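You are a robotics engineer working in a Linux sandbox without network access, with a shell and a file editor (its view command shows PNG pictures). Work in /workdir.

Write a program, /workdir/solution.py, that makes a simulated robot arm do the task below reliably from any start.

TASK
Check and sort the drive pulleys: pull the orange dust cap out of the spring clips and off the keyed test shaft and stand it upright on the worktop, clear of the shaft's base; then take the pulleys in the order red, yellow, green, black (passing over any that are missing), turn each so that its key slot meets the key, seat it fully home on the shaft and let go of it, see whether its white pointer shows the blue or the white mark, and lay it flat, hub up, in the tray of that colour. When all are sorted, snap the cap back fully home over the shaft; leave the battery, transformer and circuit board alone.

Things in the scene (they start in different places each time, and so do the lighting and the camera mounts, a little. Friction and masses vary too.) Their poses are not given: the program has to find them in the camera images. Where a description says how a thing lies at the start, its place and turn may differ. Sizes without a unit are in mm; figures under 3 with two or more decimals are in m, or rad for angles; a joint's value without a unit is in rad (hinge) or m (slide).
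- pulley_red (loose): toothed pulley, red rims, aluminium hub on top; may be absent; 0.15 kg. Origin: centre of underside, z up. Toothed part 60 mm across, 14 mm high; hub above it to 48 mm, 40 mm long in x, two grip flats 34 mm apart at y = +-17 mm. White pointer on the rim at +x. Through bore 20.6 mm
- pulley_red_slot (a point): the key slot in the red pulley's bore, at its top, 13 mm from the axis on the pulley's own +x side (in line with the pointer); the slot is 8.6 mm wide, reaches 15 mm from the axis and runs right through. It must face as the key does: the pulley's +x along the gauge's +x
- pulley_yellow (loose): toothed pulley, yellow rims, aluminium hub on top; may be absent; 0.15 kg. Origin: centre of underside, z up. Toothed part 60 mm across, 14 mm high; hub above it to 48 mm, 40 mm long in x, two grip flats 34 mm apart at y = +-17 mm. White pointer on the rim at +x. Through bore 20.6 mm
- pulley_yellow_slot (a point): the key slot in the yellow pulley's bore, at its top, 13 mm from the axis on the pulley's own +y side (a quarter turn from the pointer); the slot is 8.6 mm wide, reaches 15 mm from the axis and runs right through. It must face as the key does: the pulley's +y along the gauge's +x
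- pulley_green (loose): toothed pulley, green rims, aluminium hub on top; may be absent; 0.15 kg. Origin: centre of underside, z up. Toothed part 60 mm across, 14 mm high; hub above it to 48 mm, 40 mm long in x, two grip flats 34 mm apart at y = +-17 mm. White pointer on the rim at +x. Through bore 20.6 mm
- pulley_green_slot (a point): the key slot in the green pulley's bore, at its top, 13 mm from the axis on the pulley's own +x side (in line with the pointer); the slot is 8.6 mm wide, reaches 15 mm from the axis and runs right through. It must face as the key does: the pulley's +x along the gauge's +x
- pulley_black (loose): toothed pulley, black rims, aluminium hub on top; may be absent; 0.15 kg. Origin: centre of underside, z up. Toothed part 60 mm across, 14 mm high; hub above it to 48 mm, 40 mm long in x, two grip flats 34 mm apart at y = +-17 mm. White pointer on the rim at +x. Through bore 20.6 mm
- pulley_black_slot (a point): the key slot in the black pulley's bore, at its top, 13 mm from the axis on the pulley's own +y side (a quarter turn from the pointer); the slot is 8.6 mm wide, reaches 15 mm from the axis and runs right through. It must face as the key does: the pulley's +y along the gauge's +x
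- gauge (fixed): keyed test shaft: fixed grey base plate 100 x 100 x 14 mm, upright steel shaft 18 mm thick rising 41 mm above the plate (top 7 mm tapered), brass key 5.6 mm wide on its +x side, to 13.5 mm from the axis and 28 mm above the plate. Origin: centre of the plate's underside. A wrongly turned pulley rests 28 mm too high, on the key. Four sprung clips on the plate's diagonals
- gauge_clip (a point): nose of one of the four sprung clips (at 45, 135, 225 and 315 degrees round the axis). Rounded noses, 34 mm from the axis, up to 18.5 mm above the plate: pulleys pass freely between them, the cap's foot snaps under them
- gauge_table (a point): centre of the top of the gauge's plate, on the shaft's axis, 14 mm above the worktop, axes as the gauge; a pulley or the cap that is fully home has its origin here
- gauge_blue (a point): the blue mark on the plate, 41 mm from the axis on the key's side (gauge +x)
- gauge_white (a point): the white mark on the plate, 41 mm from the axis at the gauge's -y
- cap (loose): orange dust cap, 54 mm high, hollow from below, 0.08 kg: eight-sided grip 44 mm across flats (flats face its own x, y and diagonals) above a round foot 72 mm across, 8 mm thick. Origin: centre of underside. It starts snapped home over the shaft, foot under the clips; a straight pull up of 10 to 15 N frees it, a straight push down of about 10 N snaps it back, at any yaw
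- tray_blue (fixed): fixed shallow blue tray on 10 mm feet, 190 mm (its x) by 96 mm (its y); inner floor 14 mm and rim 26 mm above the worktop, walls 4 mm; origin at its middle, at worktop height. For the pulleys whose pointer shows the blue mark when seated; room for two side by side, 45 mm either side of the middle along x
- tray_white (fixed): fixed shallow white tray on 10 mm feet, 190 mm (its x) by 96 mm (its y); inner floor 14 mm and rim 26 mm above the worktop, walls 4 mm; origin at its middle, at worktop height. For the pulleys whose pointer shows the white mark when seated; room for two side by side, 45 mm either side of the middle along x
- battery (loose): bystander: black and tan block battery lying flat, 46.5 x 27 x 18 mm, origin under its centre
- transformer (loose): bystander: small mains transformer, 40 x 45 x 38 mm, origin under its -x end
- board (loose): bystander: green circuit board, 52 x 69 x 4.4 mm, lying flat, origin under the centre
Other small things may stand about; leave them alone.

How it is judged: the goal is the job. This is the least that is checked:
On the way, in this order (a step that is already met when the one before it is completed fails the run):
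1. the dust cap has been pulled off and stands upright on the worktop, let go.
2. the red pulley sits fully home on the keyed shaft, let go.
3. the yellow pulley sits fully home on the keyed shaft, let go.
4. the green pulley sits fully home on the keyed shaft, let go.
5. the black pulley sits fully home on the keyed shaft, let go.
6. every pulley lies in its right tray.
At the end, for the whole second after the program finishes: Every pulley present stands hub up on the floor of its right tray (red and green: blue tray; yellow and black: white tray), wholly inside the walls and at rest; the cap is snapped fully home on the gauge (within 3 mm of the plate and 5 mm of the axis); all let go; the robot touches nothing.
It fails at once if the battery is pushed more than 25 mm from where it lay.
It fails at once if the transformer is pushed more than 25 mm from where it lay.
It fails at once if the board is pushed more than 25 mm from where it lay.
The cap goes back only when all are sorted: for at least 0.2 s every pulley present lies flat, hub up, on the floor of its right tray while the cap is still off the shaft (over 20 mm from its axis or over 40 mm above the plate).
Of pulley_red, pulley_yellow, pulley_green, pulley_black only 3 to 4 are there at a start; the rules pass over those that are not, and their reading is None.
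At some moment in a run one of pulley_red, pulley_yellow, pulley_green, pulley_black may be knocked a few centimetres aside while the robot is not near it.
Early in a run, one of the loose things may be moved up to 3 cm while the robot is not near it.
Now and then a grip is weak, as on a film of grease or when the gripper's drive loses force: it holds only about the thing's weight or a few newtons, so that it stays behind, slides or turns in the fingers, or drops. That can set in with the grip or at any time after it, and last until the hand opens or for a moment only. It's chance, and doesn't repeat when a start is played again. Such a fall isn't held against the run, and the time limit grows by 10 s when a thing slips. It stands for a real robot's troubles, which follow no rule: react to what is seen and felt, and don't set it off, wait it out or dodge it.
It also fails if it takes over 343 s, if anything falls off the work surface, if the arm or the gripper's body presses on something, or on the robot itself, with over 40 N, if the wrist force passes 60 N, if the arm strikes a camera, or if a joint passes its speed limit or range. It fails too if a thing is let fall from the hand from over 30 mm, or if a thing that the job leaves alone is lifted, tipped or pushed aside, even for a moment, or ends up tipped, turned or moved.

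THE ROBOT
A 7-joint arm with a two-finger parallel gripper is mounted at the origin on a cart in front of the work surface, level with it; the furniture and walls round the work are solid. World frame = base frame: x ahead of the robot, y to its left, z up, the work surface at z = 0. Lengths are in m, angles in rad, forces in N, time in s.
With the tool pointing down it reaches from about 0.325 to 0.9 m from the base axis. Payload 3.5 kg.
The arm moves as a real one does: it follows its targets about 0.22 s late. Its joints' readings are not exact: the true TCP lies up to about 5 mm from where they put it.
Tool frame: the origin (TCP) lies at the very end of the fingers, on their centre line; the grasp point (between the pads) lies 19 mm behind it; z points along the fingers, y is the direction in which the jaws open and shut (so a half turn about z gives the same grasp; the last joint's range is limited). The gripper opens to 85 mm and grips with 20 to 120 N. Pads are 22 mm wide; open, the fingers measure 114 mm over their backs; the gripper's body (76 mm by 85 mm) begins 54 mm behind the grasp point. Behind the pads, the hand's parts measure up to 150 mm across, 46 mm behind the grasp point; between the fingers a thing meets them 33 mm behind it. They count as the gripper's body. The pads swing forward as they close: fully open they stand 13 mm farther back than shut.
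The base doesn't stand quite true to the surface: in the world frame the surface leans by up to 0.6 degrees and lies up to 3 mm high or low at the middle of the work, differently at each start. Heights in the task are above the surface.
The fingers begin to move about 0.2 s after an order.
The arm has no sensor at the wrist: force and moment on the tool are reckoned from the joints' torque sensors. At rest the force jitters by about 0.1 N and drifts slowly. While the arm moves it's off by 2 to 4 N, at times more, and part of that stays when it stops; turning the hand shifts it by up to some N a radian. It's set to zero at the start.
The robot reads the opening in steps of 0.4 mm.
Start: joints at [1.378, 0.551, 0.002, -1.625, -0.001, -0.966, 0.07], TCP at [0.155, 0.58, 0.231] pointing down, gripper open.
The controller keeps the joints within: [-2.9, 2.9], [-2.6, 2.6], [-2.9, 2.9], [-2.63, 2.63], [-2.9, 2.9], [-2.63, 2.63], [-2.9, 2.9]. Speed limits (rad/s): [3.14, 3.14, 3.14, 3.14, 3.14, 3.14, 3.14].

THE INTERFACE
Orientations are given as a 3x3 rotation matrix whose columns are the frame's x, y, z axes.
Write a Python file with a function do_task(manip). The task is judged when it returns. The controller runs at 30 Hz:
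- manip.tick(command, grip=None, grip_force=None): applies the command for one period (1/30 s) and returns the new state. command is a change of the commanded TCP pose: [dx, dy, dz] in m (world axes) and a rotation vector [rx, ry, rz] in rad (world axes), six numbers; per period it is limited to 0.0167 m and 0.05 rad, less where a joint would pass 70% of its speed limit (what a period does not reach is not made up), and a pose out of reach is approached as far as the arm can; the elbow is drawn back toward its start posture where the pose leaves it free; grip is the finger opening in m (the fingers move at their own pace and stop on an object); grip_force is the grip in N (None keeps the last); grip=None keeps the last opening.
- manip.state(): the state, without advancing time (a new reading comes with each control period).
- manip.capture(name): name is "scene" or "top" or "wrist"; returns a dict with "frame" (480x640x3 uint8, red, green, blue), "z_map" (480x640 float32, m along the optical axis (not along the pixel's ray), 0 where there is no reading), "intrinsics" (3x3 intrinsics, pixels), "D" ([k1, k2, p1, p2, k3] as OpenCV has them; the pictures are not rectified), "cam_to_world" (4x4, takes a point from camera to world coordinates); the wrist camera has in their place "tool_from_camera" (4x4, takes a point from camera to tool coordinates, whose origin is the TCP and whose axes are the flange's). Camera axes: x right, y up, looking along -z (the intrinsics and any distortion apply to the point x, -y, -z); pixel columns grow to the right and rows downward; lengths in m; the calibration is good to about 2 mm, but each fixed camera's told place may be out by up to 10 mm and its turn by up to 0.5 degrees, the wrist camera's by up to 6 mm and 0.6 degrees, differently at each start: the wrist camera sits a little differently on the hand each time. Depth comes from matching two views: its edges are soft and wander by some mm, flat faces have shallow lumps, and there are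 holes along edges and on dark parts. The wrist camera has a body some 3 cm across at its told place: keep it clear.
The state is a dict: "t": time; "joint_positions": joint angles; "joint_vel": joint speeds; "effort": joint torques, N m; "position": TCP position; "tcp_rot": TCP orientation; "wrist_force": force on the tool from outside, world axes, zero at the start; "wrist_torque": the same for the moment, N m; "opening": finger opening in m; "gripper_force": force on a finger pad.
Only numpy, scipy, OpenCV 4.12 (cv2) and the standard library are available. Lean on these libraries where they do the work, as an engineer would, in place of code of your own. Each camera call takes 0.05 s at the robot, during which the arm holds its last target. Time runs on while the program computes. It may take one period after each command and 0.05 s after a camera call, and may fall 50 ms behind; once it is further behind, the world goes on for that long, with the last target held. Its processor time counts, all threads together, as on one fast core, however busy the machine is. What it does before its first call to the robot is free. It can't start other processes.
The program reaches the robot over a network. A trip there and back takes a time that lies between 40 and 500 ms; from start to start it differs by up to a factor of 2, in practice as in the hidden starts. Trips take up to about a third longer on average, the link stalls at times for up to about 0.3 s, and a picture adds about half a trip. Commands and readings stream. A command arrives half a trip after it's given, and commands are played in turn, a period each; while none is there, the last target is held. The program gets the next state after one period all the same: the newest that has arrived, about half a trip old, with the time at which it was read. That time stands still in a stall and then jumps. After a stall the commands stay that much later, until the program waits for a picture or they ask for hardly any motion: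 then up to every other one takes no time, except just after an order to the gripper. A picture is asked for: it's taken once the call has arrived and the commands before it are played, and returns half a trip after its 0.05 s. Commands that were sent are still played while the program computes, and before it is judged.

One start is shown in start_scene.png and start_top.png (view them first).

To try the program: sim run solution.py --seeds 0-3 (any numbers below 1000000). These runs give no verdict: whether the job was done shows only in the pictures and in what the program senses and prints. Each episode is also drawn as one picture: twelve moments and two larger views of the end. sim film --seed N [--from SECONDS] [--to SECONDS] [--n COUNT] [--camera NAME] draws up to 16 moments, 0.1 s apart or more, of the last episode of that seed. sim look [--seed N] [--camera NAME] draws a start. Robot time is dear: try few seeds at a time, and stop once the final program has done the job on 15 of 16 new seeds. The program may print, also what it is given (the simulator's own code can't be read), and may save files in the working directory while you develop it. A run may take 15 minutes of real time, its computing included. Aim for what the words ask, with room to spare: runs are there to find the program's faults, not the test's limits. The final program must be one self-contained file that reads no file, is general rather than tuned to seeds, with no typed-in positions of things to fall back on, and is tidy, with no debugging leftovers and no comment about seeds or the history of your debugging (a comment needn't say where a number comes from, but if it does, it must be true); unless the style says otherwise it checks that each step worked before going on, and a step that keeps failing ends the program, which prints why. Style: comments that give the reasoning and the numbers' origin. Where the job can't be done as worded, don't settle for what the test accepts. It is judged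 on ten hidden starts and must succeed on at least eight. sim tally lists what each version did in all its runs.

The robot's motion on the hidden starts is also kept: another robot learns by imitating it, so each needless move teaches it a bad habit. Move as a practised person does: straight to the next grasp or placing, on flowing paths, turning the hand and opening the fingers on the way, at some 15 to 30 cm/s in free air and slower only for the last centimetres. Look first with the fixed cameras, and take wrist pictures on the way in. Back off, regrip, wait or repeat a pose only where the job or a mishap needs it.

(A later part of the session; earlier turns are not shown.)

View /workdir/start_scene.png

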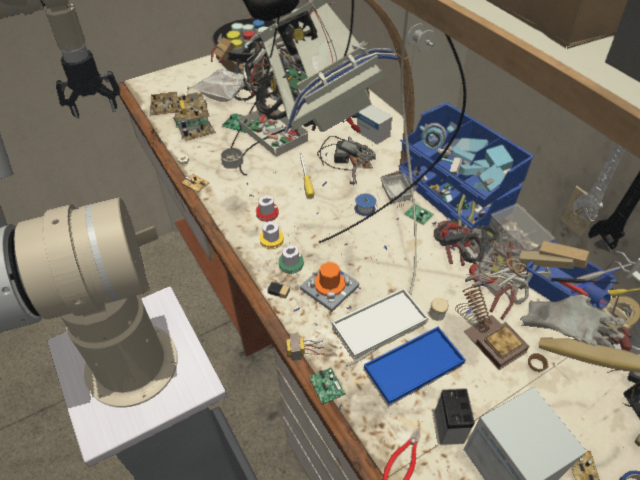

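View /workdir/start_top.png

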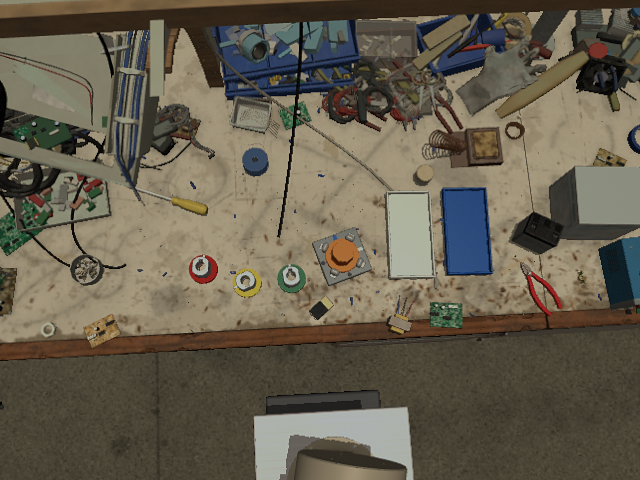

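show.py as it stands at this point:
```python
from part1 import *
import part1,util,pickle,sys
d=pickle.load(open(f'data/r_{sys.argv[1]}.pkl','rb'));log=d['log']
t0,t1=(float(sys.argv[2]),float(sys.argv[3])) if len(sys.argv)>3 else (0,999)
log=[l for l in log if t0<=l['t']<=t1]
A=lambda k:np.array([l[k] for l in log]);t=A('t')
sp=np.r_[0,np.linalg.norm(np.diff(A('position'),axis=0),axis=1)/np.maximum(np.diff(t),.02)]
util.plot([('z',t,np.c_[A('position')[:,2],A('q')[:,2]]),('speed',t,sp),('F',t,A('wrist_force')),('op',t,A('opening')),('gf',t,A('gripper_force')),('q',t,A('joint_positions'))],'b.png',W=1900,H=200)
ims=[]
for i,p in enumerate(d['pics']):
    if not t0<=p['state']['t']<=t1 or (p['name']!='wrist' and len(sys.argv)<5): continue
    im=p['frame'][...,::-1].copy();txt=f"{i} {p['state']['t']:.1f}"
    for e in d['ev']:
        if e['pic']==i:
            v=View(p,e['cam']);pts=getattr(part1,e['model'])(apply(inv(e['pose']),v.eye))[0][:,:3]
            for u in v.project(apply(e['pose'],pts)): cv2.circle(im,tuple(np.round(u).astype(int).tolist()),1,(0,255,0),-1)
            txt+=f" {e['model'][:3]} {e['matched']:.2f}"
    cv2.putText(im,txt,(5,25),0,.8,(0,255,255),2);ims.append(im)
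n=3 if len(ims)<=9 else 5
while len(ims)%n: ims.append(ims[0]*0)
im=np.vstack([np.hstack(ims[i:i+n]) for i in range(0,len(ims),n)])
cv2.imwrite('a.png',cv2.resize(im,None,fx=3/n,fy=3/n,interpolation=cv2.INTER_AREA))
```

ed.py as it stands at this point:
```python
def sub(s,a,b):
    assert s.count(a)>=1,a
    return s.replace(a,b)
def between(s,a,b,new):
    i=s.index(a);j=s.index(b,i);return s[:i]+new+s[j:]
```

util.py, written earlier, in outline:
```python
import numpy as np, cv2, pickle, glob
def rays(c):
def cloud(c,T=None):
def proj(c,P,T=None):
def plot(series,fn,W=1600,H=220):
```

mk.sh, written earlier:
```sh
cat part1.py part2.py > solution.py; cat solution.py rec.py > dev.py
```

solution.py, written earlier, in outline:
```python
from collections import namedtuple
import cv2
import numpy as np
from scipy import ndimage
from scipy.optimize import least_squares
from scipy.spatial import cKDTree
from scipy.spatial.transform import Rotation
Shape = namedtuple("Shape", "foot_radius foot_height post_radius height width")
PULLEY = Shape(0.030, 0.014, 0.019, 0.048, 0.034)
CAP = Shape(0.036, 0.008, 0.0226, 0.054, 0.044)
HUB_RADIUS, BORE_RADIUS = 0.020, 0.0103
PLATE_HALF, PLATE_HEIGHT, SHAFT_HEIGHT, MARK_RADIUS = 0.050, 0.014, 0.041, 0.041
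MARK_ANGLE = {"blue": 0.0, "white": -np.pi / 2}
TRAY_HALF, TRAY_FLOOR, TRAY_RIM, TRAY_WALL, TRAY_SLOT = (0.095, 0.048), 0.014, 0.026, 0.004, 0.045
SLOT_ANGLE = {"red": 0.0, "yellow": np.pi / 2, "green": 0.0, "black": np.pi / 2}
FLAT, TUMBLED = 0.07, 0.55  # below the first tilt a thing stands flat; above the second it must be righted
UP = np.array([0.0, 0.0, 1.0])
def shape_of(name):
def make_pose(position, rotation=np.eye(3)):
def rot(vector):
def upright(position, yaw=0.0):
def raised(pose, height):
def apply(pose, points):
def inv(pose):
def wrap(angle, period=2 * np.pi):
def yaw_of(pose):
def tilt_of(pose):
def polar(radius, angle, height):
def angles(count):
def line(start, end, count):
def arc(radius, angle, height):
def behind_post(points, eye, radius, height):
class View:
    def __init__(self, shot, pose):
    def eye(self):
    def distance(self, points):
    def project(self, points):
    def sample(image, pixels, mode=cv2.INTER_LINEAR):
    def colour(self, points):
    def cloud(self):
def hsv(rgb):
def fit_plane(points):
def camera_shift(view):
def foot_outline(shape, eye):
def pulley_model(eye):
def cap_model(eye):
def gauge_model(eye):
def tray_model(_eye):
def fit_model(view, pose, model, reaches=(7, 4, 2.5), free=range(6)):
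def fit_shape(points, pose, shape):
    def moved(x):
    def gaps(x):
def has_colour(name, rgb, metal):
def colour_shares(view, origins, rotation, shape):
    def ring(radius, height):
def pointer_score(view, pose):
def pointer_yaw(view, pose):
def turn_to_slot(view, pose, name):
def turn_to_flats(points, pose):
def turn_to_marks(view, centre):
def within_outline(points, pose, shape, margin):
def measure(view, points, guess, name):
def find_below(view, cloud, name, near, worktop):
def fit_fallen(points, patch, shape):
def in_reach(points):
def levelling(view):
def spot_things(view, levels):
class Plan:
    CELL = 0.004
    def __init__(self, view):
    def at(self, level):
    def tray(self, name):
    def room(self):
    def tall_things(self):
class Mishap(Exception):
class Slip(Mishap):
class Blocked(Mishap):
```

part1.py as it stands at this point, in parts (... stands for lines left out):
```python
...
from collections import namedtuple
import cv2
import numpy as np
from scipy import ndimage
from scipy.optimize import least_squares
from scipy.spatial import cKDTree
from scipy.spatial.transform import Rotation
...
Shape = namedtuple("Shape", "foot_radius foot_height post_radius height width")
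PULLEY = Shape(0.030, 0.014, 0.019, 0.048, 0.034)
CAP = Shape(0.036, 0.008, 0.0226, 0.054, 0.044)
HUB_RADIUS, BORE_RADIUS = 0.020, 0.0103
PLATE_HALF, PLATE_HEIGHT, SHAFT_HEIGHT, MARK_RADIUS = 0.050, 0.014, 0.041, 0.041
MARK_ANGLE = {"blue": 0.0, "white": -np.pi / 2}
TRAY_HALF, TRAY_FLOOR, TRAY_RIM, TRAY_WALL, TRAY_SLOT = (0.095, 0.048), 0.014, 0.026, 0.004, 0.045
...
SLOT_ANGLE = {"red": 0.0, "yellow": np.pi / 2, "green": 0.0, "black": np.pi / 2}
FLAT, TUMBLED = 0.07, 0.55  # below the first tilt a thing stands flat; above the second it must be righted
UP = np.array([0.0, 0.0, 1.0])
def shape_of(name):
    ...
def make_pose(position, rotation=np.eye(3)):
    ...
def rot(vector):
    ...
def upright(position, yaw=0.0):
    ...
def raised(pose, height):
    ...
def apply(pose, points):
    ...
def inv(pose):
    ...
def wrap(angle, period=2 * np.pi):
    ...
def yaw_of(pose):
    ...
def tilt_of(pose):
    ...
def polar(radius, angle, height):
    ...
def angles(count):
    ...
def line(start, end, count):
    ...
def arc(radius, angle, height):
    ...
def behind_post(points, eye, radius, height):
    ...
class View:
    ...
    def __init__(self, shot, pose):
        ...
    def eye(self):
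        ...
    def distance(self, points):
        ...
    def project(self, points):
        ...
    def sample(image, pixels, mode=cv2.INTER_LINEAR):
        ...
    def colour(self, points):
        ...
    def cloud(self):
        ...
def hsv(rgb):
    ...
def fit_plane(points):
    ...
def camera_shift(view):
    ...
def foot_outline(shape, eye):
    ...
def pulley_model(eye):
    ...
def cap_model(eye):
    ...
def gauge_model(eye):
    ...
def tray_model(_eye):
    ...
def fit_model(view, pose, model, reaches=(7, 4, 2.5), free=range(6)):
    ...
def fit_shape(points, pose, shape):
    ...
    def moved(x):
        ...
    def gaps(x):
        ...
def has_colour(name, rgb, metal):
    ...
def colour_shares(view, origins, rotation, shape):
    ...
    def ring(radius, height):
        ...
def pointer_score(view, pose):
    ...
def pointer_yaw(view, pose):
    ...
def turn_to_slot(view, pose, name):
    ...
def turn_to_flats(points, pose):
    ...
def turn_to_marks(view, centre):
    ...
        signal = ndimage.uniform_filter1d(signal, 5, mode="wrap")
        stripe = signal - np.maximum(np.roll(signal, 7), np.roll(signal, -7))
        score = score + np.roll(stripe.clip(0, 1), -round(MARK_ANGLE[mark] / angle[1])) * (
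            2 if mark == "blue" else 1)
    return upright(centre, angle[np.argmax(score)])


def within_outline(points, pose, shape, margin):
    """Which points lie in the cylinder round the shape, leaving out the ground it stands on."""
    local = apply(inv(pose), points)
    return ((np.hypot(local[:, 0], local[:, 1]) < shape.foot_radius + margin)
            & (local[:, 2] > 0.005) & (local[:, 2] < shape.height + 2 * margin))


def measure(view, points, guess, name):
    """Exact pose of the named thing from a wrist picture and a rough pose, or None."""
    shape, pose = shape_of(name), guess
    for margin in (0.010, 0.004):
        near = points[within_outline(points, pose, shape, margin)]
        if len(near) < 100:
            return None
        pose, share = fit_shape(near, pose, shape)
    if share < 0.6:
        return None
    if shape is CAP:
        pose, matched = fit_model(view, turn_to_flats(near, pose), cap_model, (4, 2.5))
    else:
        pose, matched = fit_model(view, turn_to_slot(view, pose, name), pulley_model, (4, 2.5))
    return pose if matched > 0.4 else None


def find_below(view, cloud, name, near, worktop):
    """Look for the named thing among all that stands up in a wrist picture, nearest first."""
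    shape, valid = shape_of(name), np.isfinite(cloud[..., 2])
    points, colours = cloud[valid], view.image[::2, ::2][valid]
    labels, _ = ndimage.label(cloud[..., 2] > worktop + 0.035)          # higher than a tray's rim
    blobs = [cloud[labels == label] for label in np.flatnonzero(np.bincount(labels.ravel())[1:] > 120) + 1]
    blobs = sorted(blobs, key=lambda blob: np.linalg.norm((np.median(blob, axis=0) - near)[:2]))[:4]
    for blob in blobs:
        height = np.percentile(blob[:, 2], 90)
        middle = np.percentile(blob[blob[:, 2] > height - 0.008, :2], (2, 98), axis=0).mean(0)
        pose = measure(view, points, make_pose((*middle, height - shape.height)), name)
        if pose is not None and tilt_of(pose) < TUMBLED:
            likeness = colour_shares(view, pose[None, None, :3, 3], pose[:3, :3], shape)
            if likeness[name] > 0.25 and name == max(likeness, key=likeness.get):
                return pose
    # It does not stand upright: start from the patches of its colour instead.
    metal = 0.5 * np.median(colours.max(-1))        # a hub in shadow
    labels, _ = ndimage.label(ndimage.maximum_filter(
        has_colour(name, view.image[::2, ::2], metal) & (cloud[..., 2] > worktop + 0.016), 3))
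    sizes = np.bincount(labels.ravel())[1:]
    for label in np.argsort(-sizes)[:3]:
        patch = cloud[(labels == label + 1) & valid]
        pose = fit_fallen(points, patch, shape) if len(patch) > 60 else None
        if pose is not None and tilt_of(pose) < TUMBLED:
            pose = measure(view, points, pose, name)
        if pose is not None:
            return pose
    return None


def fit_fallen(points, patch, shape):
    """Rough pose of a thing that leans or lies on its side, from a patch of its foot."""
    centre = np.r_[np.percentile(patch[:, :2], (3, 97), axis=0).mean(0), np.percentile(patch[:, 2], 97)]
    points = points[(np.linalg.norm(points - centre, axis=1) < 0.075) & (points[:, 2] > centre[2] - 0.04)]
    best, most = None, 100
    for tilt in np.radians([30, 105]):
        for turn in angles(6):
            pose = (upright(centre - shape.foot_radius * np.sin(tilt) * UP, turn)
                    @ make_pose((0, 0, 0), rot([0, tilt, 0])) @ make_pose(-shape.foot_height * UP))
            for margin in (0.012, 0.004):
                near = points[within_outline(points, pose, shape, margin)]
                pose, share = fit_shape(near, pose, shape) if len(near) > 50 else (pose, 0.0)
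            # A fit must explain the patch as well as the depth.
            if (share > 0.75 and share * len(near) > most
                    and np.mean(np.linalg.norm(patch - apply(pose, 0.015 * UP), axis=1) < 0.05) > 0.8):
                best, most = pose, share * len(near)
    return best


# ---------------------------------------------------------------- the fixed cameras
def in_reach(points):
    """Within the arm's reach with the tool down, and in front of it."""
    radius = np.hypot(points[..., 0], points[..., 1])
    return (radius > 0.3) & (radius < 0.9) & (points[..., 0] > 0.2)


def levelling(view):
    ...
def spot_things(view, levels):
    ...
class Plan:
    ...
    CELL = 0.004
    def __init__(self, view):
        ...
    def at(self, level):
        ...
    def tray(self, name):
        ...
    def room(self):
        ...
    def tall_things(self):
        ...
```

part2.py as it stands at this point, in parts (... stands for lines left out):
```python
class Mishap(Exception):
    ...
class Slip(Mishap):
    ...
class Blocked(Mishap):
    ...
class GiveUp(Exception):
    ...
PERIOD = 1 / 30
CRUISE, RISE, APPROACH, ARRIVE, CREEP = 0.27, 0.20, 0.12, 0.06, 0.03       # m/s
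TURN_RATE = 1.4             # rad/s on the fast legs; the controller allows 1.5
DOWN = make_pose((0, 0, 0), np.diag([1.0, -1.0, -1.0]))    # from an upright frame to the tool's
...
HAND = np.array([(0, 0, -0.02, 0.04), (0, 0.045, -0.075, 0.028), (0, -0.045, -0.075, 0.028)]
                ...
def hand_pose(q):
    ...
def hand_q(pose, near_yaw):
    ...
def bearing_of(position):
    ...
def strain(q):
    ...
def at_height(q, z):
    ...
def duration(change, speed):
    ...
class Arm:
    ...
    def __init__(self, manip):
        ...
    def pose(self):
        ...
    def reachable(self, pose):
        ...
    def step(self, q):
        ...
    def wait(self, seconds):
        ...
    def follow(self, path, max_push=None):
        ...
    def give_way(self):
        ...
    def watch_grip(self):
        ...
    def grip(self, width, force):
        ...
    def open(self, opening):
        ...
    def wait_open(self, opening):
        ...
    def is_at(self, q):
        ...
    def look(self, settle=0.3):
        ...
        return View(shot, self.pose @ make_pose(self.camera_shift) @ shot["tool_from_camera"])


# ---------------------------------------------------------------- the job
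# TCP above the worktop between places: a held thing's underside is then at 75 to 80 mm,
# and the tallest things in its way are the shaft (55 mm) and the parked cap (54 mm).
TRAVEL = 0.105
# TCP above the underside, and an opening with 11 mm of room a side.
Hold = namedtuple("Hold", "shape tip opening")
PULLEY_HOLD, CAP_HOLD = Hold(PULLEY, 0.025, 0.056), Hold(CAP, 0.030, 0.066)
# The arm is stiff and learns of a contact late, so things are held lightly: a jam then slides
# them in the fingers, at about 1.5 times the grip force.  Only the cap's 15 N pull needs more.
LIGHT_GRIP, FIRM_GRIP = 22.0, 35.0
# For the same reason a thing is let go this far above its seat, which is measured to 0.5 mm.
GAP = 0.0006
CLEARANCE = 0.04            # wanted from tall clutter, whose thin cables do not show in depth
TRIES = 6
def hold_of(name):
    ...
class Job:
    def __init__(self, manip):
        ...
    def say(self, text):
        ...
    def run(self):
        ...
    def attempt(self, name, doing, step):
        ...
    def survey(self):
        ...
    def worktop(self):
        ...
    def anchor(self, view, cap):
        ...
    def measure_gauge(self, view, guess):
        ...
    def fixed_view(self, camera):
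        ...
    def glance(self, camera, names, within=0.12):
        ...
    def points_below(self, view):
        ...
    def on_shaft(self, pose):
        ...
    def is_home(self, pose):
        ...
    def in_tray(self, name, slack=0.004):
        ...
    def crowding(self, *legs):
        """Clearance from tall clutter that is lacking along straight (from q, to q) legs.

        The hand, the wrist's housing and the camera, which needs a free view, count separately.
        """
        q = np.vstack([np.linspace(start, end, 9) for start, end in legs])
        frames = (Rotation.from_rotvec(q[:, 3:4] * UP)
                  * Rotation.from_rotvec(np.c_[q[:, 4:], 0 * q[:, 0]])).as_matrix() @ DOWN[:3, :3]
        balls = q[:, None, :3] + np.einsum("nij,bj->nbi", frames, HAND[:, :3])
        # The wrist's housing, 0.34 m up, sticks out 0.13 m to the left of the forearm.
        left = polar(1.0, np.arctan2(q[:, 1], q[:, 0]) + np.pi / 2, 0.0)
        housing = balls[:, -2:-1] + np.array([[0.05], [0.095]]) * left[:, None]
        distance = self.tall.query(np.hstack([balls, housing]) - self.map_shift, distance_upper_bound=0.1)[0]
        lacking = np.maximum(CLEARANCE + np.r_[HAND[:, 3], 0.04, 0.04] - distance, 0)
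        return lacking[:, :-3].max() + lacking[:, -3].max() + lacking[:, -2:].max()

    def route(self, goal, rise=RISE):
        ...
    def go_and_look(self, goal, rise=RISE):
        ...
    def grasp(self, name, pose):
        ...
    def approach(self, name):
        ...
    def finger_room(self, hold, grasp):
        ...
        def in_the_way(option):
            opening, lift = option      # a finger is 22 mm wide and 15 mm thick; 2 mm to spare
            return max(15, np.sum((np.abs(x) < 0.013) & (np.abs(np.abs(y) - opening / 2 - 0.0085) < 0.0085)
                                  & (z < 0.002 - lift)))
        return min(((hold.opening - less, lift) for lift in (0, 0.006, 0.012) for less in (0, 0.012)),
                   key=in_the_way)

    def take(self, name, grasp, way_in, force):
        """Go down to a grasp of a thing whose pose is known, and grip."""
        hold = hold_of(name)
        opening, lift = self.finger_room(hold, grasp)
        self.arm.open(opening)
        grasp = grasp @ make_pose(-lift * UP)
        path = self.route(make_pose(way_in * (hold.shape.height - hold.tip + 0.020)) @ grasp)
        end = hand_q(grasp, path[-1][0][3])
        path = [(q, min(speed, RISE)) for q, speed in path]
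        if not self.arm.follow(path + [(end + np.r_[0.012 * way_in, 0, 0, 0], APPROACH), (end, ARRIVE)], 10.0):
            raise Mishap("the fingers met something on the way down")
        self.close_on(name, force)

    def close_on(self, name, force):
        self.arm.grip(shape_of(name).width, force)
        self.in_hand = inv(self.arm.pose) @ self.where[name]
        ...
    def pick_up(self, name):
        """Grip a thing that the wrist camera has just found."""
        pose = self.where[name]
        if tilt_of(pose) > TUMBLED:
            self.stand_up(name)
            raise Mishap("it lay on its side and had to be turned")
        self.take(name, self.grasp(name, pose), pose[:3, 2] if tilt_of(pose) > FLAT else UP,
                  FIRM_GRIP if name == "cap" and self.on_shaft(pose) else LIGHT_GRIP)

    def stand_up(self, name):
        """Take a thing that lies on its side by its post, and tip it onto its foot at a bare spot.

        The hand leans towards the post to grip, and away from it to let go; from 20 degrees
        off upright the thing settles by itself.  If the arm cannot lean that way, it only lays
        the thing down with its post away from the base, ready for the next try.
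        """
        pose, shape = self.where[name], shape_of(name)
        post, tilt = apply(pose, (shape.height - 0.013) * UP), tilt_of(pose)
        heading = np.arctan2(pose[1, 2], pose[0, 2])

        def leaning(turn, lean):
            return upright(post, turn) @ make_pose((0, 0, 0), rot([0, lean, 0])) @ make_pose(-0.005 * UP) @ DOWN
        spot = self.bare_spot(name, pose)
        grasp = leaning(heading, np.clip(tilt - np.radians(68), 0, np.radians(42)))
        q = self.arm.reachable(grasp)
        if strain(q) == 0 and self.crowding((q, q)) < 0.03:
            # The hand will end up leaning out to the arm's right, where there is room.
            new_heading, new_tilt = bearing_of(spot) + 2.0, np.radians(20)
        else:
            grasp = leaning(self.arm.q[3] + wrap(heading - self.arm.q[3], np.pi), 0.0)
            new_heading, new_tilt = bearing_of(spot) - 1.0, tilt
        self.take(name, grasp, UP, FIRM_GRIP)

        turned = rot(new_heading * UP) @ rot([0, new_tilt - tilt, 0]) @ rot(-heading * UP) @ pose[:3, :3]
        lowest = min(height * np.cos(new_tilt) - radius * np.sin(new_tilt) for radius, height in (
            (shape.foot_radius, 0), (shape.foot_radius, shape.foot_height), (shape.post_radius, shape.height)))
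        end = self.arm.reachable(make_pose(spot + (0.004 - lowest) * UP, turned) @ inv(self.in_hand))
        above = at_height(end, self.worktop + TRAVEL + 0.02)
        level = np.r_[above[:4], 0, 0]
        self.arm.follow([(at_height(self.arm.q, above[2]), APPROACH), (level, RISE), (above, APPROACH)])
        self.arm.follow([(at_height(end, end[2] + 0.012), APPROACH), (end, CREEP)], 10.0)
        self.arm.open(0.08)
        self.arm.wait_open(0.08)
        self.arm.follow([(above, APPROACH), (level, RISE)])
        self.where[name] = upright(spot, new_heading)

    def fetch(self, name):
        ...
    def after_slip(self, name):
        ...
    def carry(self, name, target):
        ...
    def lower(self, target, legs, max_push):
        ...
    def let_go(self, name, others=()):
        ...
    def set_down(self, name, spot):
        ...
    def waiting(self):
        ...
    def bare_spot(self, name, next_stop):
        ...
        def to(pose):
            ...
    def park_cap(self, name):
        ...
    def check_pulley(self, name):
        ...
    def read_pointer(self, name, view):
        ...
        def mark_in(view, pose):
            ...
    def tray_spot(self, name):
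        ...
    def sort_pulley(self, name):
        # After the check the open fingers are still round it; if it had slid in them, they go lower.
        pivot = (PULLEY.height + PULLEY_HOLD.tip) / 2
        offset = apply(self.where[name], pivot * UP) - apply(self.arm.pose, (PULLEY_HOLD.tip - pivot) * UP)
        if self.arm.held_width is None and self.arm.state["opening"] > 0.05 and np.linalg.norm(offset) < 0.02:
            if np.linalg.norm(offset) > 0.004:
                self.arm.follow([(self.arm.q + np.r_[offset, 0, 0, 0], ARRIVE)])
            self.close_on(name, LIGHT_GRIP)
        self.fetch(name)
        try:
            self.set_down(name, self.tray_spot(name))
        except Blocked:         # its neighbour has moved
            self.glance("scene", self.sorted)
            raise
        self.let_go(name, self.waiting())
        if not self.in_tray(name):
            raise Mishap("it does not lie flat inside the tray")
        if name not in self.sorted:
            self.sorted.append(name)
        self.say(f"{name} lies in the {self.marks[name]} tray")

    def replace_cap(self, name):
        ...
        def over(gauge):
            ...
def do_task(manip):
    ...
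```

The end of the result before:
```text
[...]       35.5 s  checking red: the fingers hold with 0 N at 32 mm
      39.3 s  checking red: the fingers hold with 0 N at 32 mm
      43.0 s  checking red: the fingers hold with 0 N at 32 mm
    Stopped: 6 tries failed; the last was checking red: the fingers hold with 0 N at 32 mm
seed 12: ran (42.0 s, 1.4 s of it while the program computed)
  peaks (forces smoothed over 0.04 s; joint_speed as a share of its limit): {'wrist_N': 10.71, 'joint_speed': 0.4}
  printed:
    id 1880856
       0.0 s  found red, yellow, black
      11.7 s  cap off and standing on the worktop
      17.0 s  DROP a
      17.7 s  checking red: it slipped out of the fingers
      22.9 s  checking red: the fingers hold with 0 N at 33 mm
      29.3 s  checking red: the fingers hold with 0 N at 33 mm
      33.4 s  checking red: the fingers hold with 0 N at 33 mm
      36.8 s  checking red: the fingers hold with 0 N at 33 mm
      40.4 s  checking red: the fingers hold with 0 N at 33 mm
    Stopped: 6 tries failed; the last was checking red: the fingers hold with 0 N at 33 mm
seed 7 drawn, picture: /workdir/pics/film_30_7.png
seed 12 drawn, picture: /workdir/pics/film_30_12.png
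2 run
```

```bash
cd /workdir; python3 show.py 2099560 16 45; cp a.png a0.png; python3 show.py 1880856 16 45; python3 - <<'E'
import pickle,numpy as np
from solution import *
for k,a,b in(('2099560',30.3,31.4),('1880856',21.9,23.0)):
    d=pickle.load(open(f'data/r_{k}.pkl','rb'));print(k,d['where']['red'].round(3))
    for l in d['log'][::2]:
        if a<l['t']<b: print('  %.2f op %.1f gf %.1f'%(l['t'],l['opening']*1e3,l['gripper_force']),hand_q(make_pose(l['position'],l['tcp_rot']),0).round(3),l['q'].round(3),l['k'])
E
```

View /workdir/a0.png

View /workdir/a.png

```text
2099560 [[-0.288 -0.677 -0.677  0.466]
 [ 0.213 -0.735  0.644  0.123]
 [-0.934  0.041  0.356  0.03 ]
 [ 0.     0.     0.     1.   ]]
  30.32 op 55.9 gf 0.0 [4.440e-01 1.450e-01 7.200e-02 2.386e+00 1.000e-03 1.700e-02] [0.442 0.146 0.04 ] {}
  30.39 op 55.9 gf 0.0 [4.430e-01 1.460e-01 6.400e-02 2.384e+00 2.000e-03 1.900e-02] [0.442 0.146 0.038] {}
  30.46 op 55.9 gf 0.0 [4.420e-01 1.460e-01 5.700e-02 2.382e+00 2.000e-03 1.900e-02] [0.442 0.146 0.038] {}
  30.52 op 55.9 gf 0.0 [4.42e-01 1.46e-01 5.10e-02 2.38e+00 2.00e-03 2.00e-02] [0.442 0.146 0.038] {}
  30.57 op 55.9 gf 0.0 [4.420e-01 1.460e-01 4.700e-02 2.379e+00 2.000e-03 2.000e-02] [0.442 0.146 0.038] {}
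  30.65 op 55.9 gf 0.0 [4.420e-01 1.460e-01 4.300e-02 2.379e+00 2.000e-03 2.100e-02] [0.442 0.146 0.038] {}
  30.71 op 55.9 gf 0.0 [4.420e-01 1.450e-01 4.100e-02 2.378e+00 1.000e-03 2.100e-02] [0.442 0.146 0.038] {}
  30.79 op 55.9 gf 0.0 [0.443 0.145 0.039 2.378 0.    0.021] [0.442 0.146 0.038] {}
  30.86 op 55.9 gf 0.0 [0.443 0.145 0.039 2.378 0.    0.022] [0.442 0.146 0.038] {}
  30.93 op 54.5 gf 0.0 [ 0.442  0.145  0.039  2.378 -0.     0.022] [0.442 0.146 0.038] {}
  30.99 op 45.3 gf 0.0 [0.442 0.145 0.038 2.378 0.    0.022] [0.442 0.146 0.038] {}
  31.06 op 35.3 gf 0.0 [0.442 0.145 0.038 2.378 0.    0.021] [0.442 0.146 0.038] {}
  31.12 op 32.0 gf 0.0 [0.442 0.145 0.038 2.378 0.    0.022] [0.442 0.146 0.038] {}
  31.19 op 32.0 gf 0.0 [ 0.442  0.146  0.038  2.378 -0.     0.022] [0.442 0.146 0.038] {}
  31.26 op 32.0 gf 0.0 [ 0.442  0.146  0.038  2.378 -0.     0.022] [0.442 0.146 0.038] {}
  31.32 op 32.0 gf 0.0 [ 0.443  0.146  0.038  2.378 -0.     0.022] [0.442 0.146 0.038] {}
  31.38 op 32.0 gf 0.0 [ 4.430e-01  1.460e-01  3.800e-02  2.378e+00 -1.000e-03  2.200e-02] [0.442 0.146 0.04 ] {}
1880856 [[ 0.543 -0.839 -0.001  0.555]
 [ 0.839  0.543 -0.03   0.058]
 [ 0.026  0.016  1.     0.038]
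 [ 0.     0.     0.     1.   ]]
  21.91 op 55.9 gf 0.0 [ 5.520e-01  5.900e-02  1.000e-01 -1.548e+00 -1.000e-03  1.000e-03] [0.555 0.059 0.065] {}
  21.95 op 55.9 gf 0.0 [ 5.530e-01  5.900e-02  9.800e-02 -1.577e+00 -2.000e-03  1.000e-03] [0.555 0.059 0.063] {}
  22.03 op 55.9 gf 0.0 [ 0.554  0.059  0.091 -1.615 -0.002 -0.   ] [0.555 0.059 0.062] {}
  22.10 op 55.9 gf 0.0 [ 0.555  0.06   0.085 -1.631 -0.    -0.   ] [0.555 0.059 0.062] {}
  22.17 op 55.9 gf 0.0 [ 5.550e-01  6.000e-02  7.900e-02 -1.642e+00 -1.000e-03  1.000e-03] [0.555 0.059 0.062] {'grip': 0.03262, 'grip_force': 22.0}
  22.23 op 55.9 gf 0.0 [ 5.540e-01  6.000e-02  7.300e-02 -1.648e+00 -2.000e-03  1.000e-03] [0.555 0.059 0.062] {}
  22.31 op 55.9 gf 0.0 [ 0.554  0.059  0.069 -1.651 -0.002  0.   ] [0.555 0.059 0.062] {}
  22.38 op 55.9 gf 0.0 [ 5.550e-01  5.900e-02  6.600e-02 -1.653e+00 -1.000e-03  0.000e+00] [0.555 0.059 0.062] {}
  22.44 op 55.9 gf 0.0 [ 5.550e-01  5.900e-02  6.400e-02 -1.654e+00 -1.000e-03  0.000e+00] [0.555 0.059 0.062] {}
  22.51 op 55.9 gf 0.0 [ 5.550e-01  5.900e-02  6.300e-02 -1.654e+00 -1.000e-03 -0.000e+00] [0.555 0.059 0.062] {}
  22.57 op 55.9 gf 0.0 [ 5.550e-01  5.900e-02  6.200e-02 -1.654e+00 -1.000e-03 -0.000e+00] [0.555 0.059 0.062] {}
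  22.64 op 51.2 gf 0.0 [ 5.550e-01  5.900e-02  6.200e-02 -1.654e+00 -1.000e-03 -0.000e+00] [0.555 0.059 0.062] {}
  22.71 op 41.6 gf 0.0 [ 0.555  0.059  0.062 -1.654 -0.     0.   ] [0.555 0.059 0.062] {}
  22.77 op 33.1 gf 0.0 [ 0.555  0.059  0.062 -1.654  0.     0.   ] [0.555 0.059 0.062] {}
  22.82 op 32.8 gf 0.0 [ 0.555  0.059  0.062 -1.654  0.     0.   ] [0.555 0.059 0.062] {}
  22.91 op 32.8 gf 0.0 [ 0.555  0.059  0.062 -1.654  0.     0.   ] [0.555 0.059 0.062] {}
  22.98 op 32.8 gf 0.0 [ 0.555  0.059  0.062 -1.654  0.     0.   ] [0.555 0.059 0.062] {'grip': 0.056}
```

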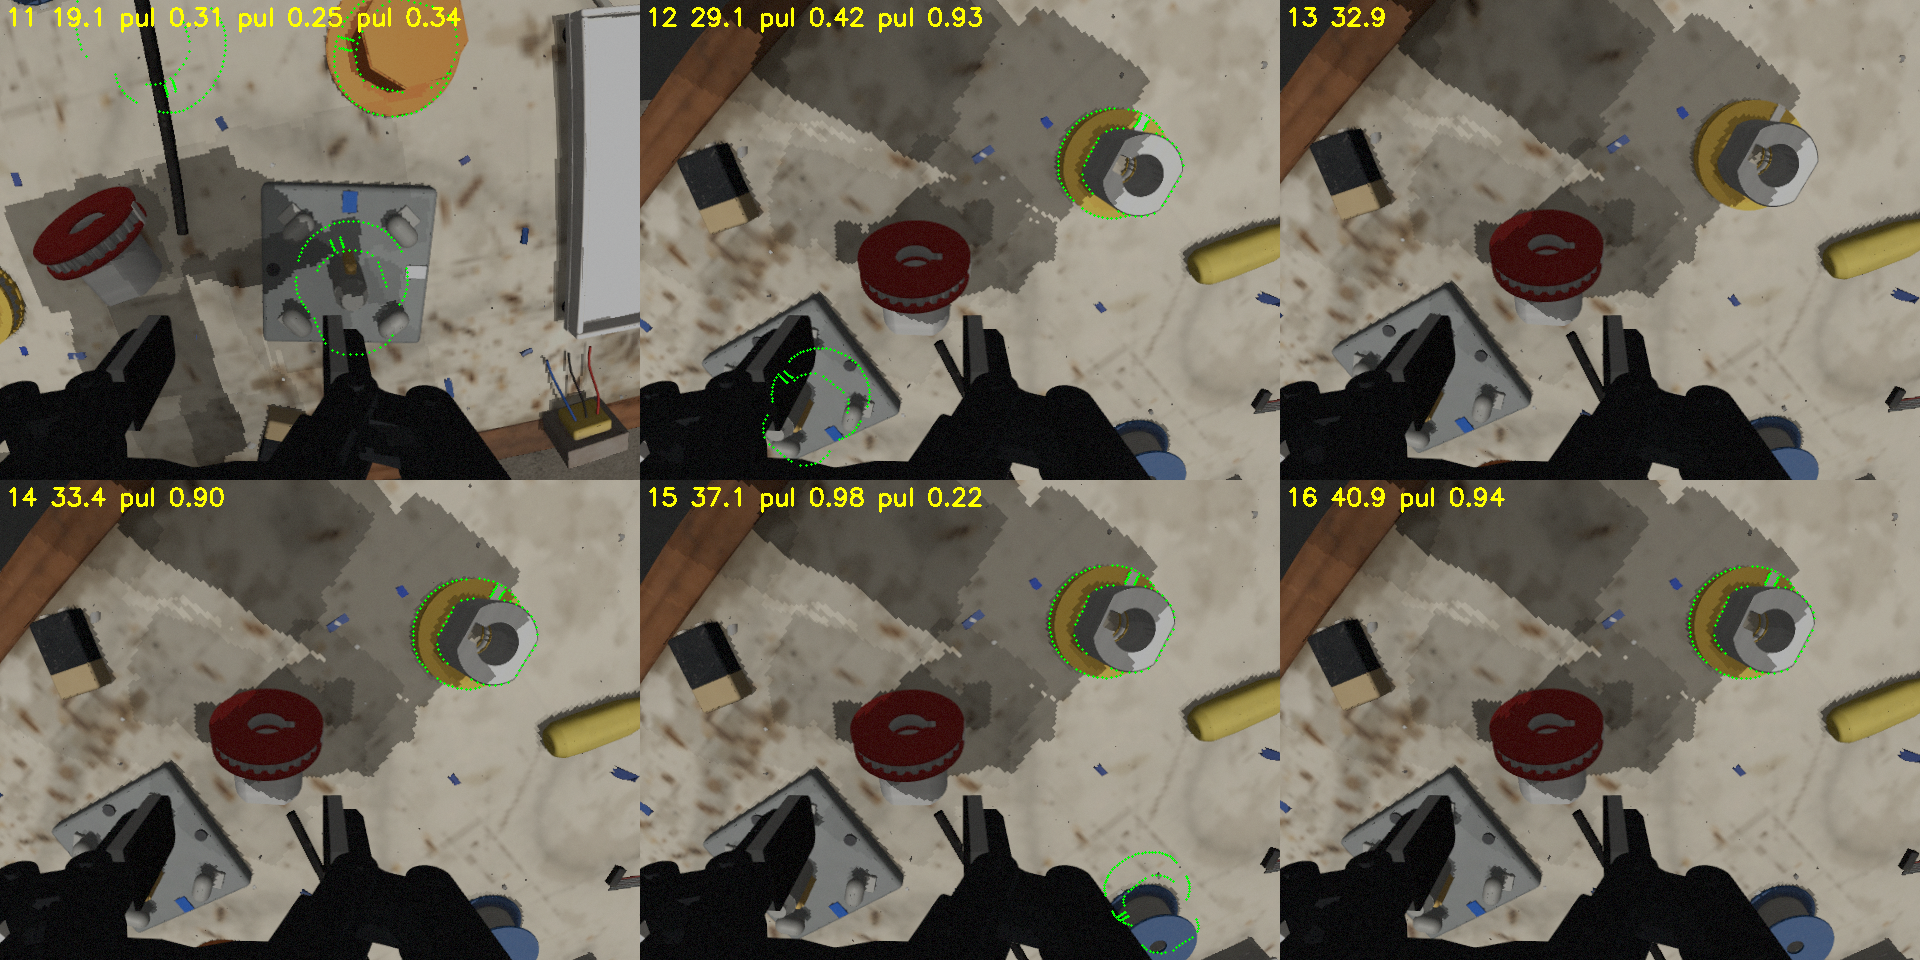

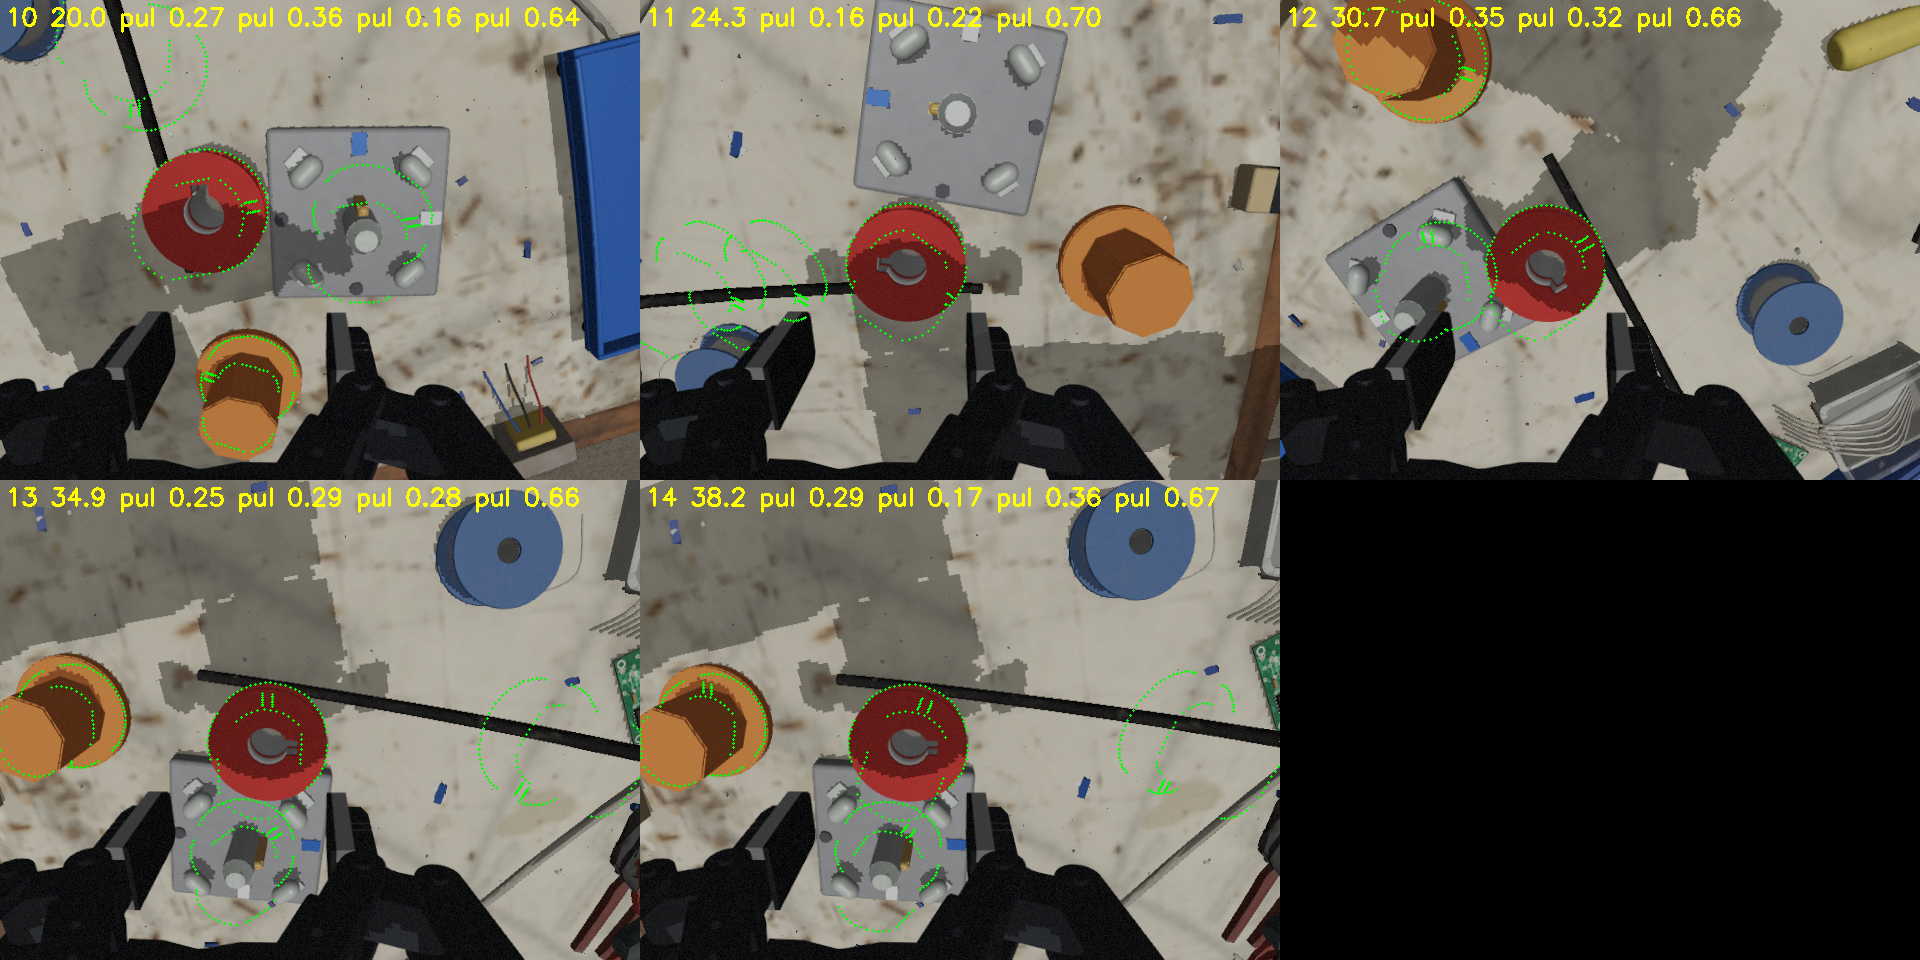

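```bash
cd /workdir; python3 - <<'E'
from ed import *
s=open('part1.py').read()
s=between(s,"def within_outline","def measure(",'''def within_outline(points, pose, shape, margin, lowest=0.005):
    """Which points lie in the cylinder round the shape; by default not the ground it stands on."""
    local = apply(inv(pose), points)
    return ((np.hypot(local[:, 0], local[:, 1]) < shape.foot_radius + margin)
            & (local[:, 2] > lowest) & (local[:, 2] < shape.height + 2 * margin))


def seen_through(view, pose, shape):
    """Whether the camera sees past where the shape's foot or post would be solid."""
    for radius, heights in ((shape.foot_radius - 0.005, [[0.5 * shape.foot_height]]),
                            (shape.post_radius - 0.005, [[0.6 * shape.height], [0.9 * shape.height]])):
        solid = apply(pose, polar(radius, angles(24), np.array(heights)))
        depth = view.sample(view.depth, view.project(solid), cv2.INTER_NEAREST)
        if np.mean(depth > view.distance(solid) + 0.004) > 0.2:
            return True
    return False


''')
s=sub(s,"    if share < 0.6:\n","    if share < 0.6 or seen_through(view, pose, shape):\n")
s=sub(s,"pose = fit_fallen(points, patch, shape) if","pose = fit_fallen(view, points[points[:, 2] > worktop + 0.008], patch, shape) if")
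s=between(s,"def fit_fallen","# ---------------------------------------------------------------- the fixed",'''def fit_fallen(view, points, patch, shape):
    """Rough pose of a thing that leans, lies on its side or is upside down, from a patch of its foot."""
    centre = np.r_[np.percentile(patch[:, :2], (3, 97), axis=0).mean(0), np.percentile(patch[:, 2], 97)]
    points = points[(np.linalg.norm(points - centre, axis=1) < 0.08) & (points[:, 2] > centre[2] - 0.044)]
    best, most = None, 100
    for tilt, turn in [(np.pi, 0.0)] + [(tilt, turn) for tilt in np.radians([30, 108]) for turn in angles(6)]:
        pose = (upright(centre - shape.foot_radius * np.sin(tilt) * UP, turn)
                @ make_pose((0, 0, 0), rot([0, tilt, 0])) @ make_pose(-shape.foot_height * (tilt < 1) * UP))
        for margin in (0.012, 0.004):
            near = points[within_outline(points, pose, shape, margin, lowest=-margin)]
            pose, share = fit_shape(near, pose, shape) if len(near) > 50 else (pose, 0.0)
        # A fit must explain the patch as well as the depth.
        if (share > 0.7 and share * len(near) > most and not seen_through(view, pose, shape)
                and np.mean(within_outline(patch, pose, shape, 0.004, lowest=-0.004)) > 0.7):
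            best, most = pose, share * len(near)
    return best


''')
open('part1.py','w').write(s)
s=open('part2.py').read()
s=sub(s,"else 2.5","else 4.5")
s=sub(s,"+ lacking[:, -3].max() +","+ 2 * lacking[:, -3].max() +")
s=sub(s,"TRIES = 6","TRIES = 8")
s=between(s,"# TCP above the underside, and an","# The arm is stiff",'''# TCP above the underside, the width gripped, and an opening with 11 mm of room a side.
Hold = namedtuple("Hold", "shape tip width opening")
PULLEY_HOLD, CAP_HOLD = Hold(PULLEY, 0.025, PULLEY.width, 0.056), Hold(CAP, 0.030, CAP.width, 0.066)
''')
s=sub(s,'''    def take(self, name, grasp, way_in, force):
        """Go down to a grasp of a thing whose pose is known, and grip."""
        hold = hold_of(name)
''','''    def take(self, name, hold, grasp, way_in, force):
        """Go down to a grasp of a thing whose pose is known, and grip."""
''')
s=sub(s,'''        self.close_on(name, force)

    def close_on(self, name, force):
        self.arm.grip(shape_of(name).width, force)
''','''        self.close_on(name, hold, force)

    def close_on(self, name, hold, force):
        self.arm.grip(hold.width, force)
''')
s=sub(s,"self.close_on(name, LIGHT_GRIP)","self.close_on(name, PULLEY_HOLD, LIGHT_GRIP)")
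s=sub(s,"self.take(name, self.grasp(name, pose),","self.take(name, hold_of(name), self.grasp(name, pose),")
s=sub(s,"            self.stand_up(name)\n","            self.turn_over(name)\n")
s=sub(s,"it lay on its side and had to be turned","it had fallen over and had to be turned")
s=between(s,"    def stand_up(","        turned = rot(new_heading",'''    def turn_over(self, name):
        """Take a fallen thing to a bare spot and tip it a step towards upright there.

        Upside down, it is taken by its foot and laid on its side.  On its side, it is taken by
        its post and let go 20 degrees off upright, from where it settles by itself.  The hand
        leans one way to grip and the other way to let go.  If the arm cannot lean so, it only
        lays the thing down with its post away from the base, ready for the next try.
        """
        pose, hold, shape = self.where[name], hold_of(name), shape_of(name)
        tilt, heading = tilt_of(pose), np.arctan2(pose[1, 2], pose[0, 2])
        grip_at, new_tilt = shape.height - 0.013, np.radians(20)
        if tilt > np.radians(140):
            hold = hold._replace(width=2 * shape.foot_radius, opening=min(2 * shape.foot_radius + 0.02, 0.085))
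            grip_at, new_tilt = shape.foot_height / 2, np.radians(108)
            if tilt > np.pi - 2 * FLAT:
                tilt, heading = np.pi, bearing_of(pose[:3, 3]) + 0.5

        def leaning(turn, lean):
            return (upright(apply(pose, grip_at * UP), turn) @ make_pose((0, 0, 0), rot([0, lean, 0]))
                    @ make_pose(-0.007 * UP) @ DOWN)
        spot = self.bare_spot(name, pose)
        grasp = leaning(heading, np.clip(tilt - new_tilt - np.radians(46), 0, np.radians(42)))
        q = self.arm.reachable(grasp)
        if strain(q) == 0 and self.crowding((q, q)) < 0.03:
            new_heading = bearing_of(spot) + 1.65       # the hand then leans to the right, over the trays
        else:
            grasp = leaning(self.arm.q[3] + wrap(heading - self.arm.q[3], np.pi), 0.0)
            new_heading, new_tilt = bearing_of(spot) + 0.8, tilt
        self.take(name, hold, grasp, UP, FIRM_GRIP)

''')
s=sub(s,'''        self.arm.open(0.08)
        self.arm.wait_open(0.08)
''','''        self.arm.open(0.085)
        self.arm.wait_open(0.085)
''')
s=sub(s,"        self.where[name] = upright(spot, new_heading)\n","        self.where[name] = upright(spot, new_heading if new_tilt < 1 else bearing_of(spot) + 1.2)\n")
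open('part2.py','w').write(s)
E
sh mk.sh; cat > t5.py <<'E'
from solution import *
import util,time,sys
for k,ids in(('2099560',[11,12,13,14,15,16]),('1880856',[10,11,12,13,14])):
    d=util.load(k)
    for i in ids:
        p=d['pics'][i];H=make_pose(p['state']['position'],p['state']['tcp_rot']);v=View(p,H@make_pose(d['shift'])@p['tool_from_camera']);cl=v.cloud();cl[apply(inv(H),cl)[...,2]<.005]=np.nan
        t0=time.time();r=find_below(v,cl,'red',H[:3,3],d['gauge'][2,3]-.014)
        print(k,i,None if r is None else (r[:3,3].round(3),r[:3,2].round(2),np.degrees(tilt_of(r)).round()),round(time.time()-t0,2),[n for n in('black','green','yellow','cap') if find_below(v,cl,n,H[:3,3],d['gauge'][2,3]-.014) is not None])
E
OMP_NUM_THREADS=1 python3 t5.py
```

```text
2099560 11 (array([0.54 , 0.133, 0.035]), array([-0.92, -0.16, -0.34]), np.float64(110.0)) 0.24 ['black', 'yellow', 'cap']
2099560 12 (array([0.456, 0.132, 0.035]), array([ 0.67, -0.65, -0.35]), np.float64(111.0)) 0.19 ['black', 'yellow', 'cap']
2099560 13 (array([0.456, 0.132, 0.036]), array([ 0.68, -0.65, -0.36]), np.float64(111.0)) 0.18 ['black', 'yellow', 'cap']
2099560 14 (array([0.456, 0.131, 0.036]), array([ 0.67, -0.65, -0.36]), np.float64(111.0)) 0.18 ['black', 'yellow', 'cap']
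2099560 15 (array([0.457, 0.132, 0.035]), array([ 0.68, -0.65, -0.35]), np.float64(110.0)) 0.17 ['black', 'yellow', 'cap']
2099560 16 (array([0.456, 0.132, 0.035]), array([ 0.68, -0.64, -0.35]), np.float64(111.0)) 0.16 ['black', 'yellow', 'cap']
1880856 10 (array([0.555, 0.059, 0.051]), array([ 0.01,  0.  , -1.  ]), np.float64(180.0)) 0.29 ['cap']
1880856 11 (array([0.555, 0.058, 0.052]), array([ 0., -0., -1.]), np.float64(180.0)) 0.23 ['cap']
1880856 12 (array([0.555, 0.057, 0.051]), array([-0.  , -0.01, -1.  ]), np.float64(180.0)) 0.23 ['yellow', 'cap']
1880856 13 (array([0.555, 0.057, 0.052]), array([-0., -0., -1.]), np.float64(180.0)) 0.21 ['black', 'yellow', 'cap']
1880856 14 (array([0.555, 0.057, 0.052]), array([ 0., -0., -1.]), np.float64(180.0)) 0.22 ['black', 'cap']
```

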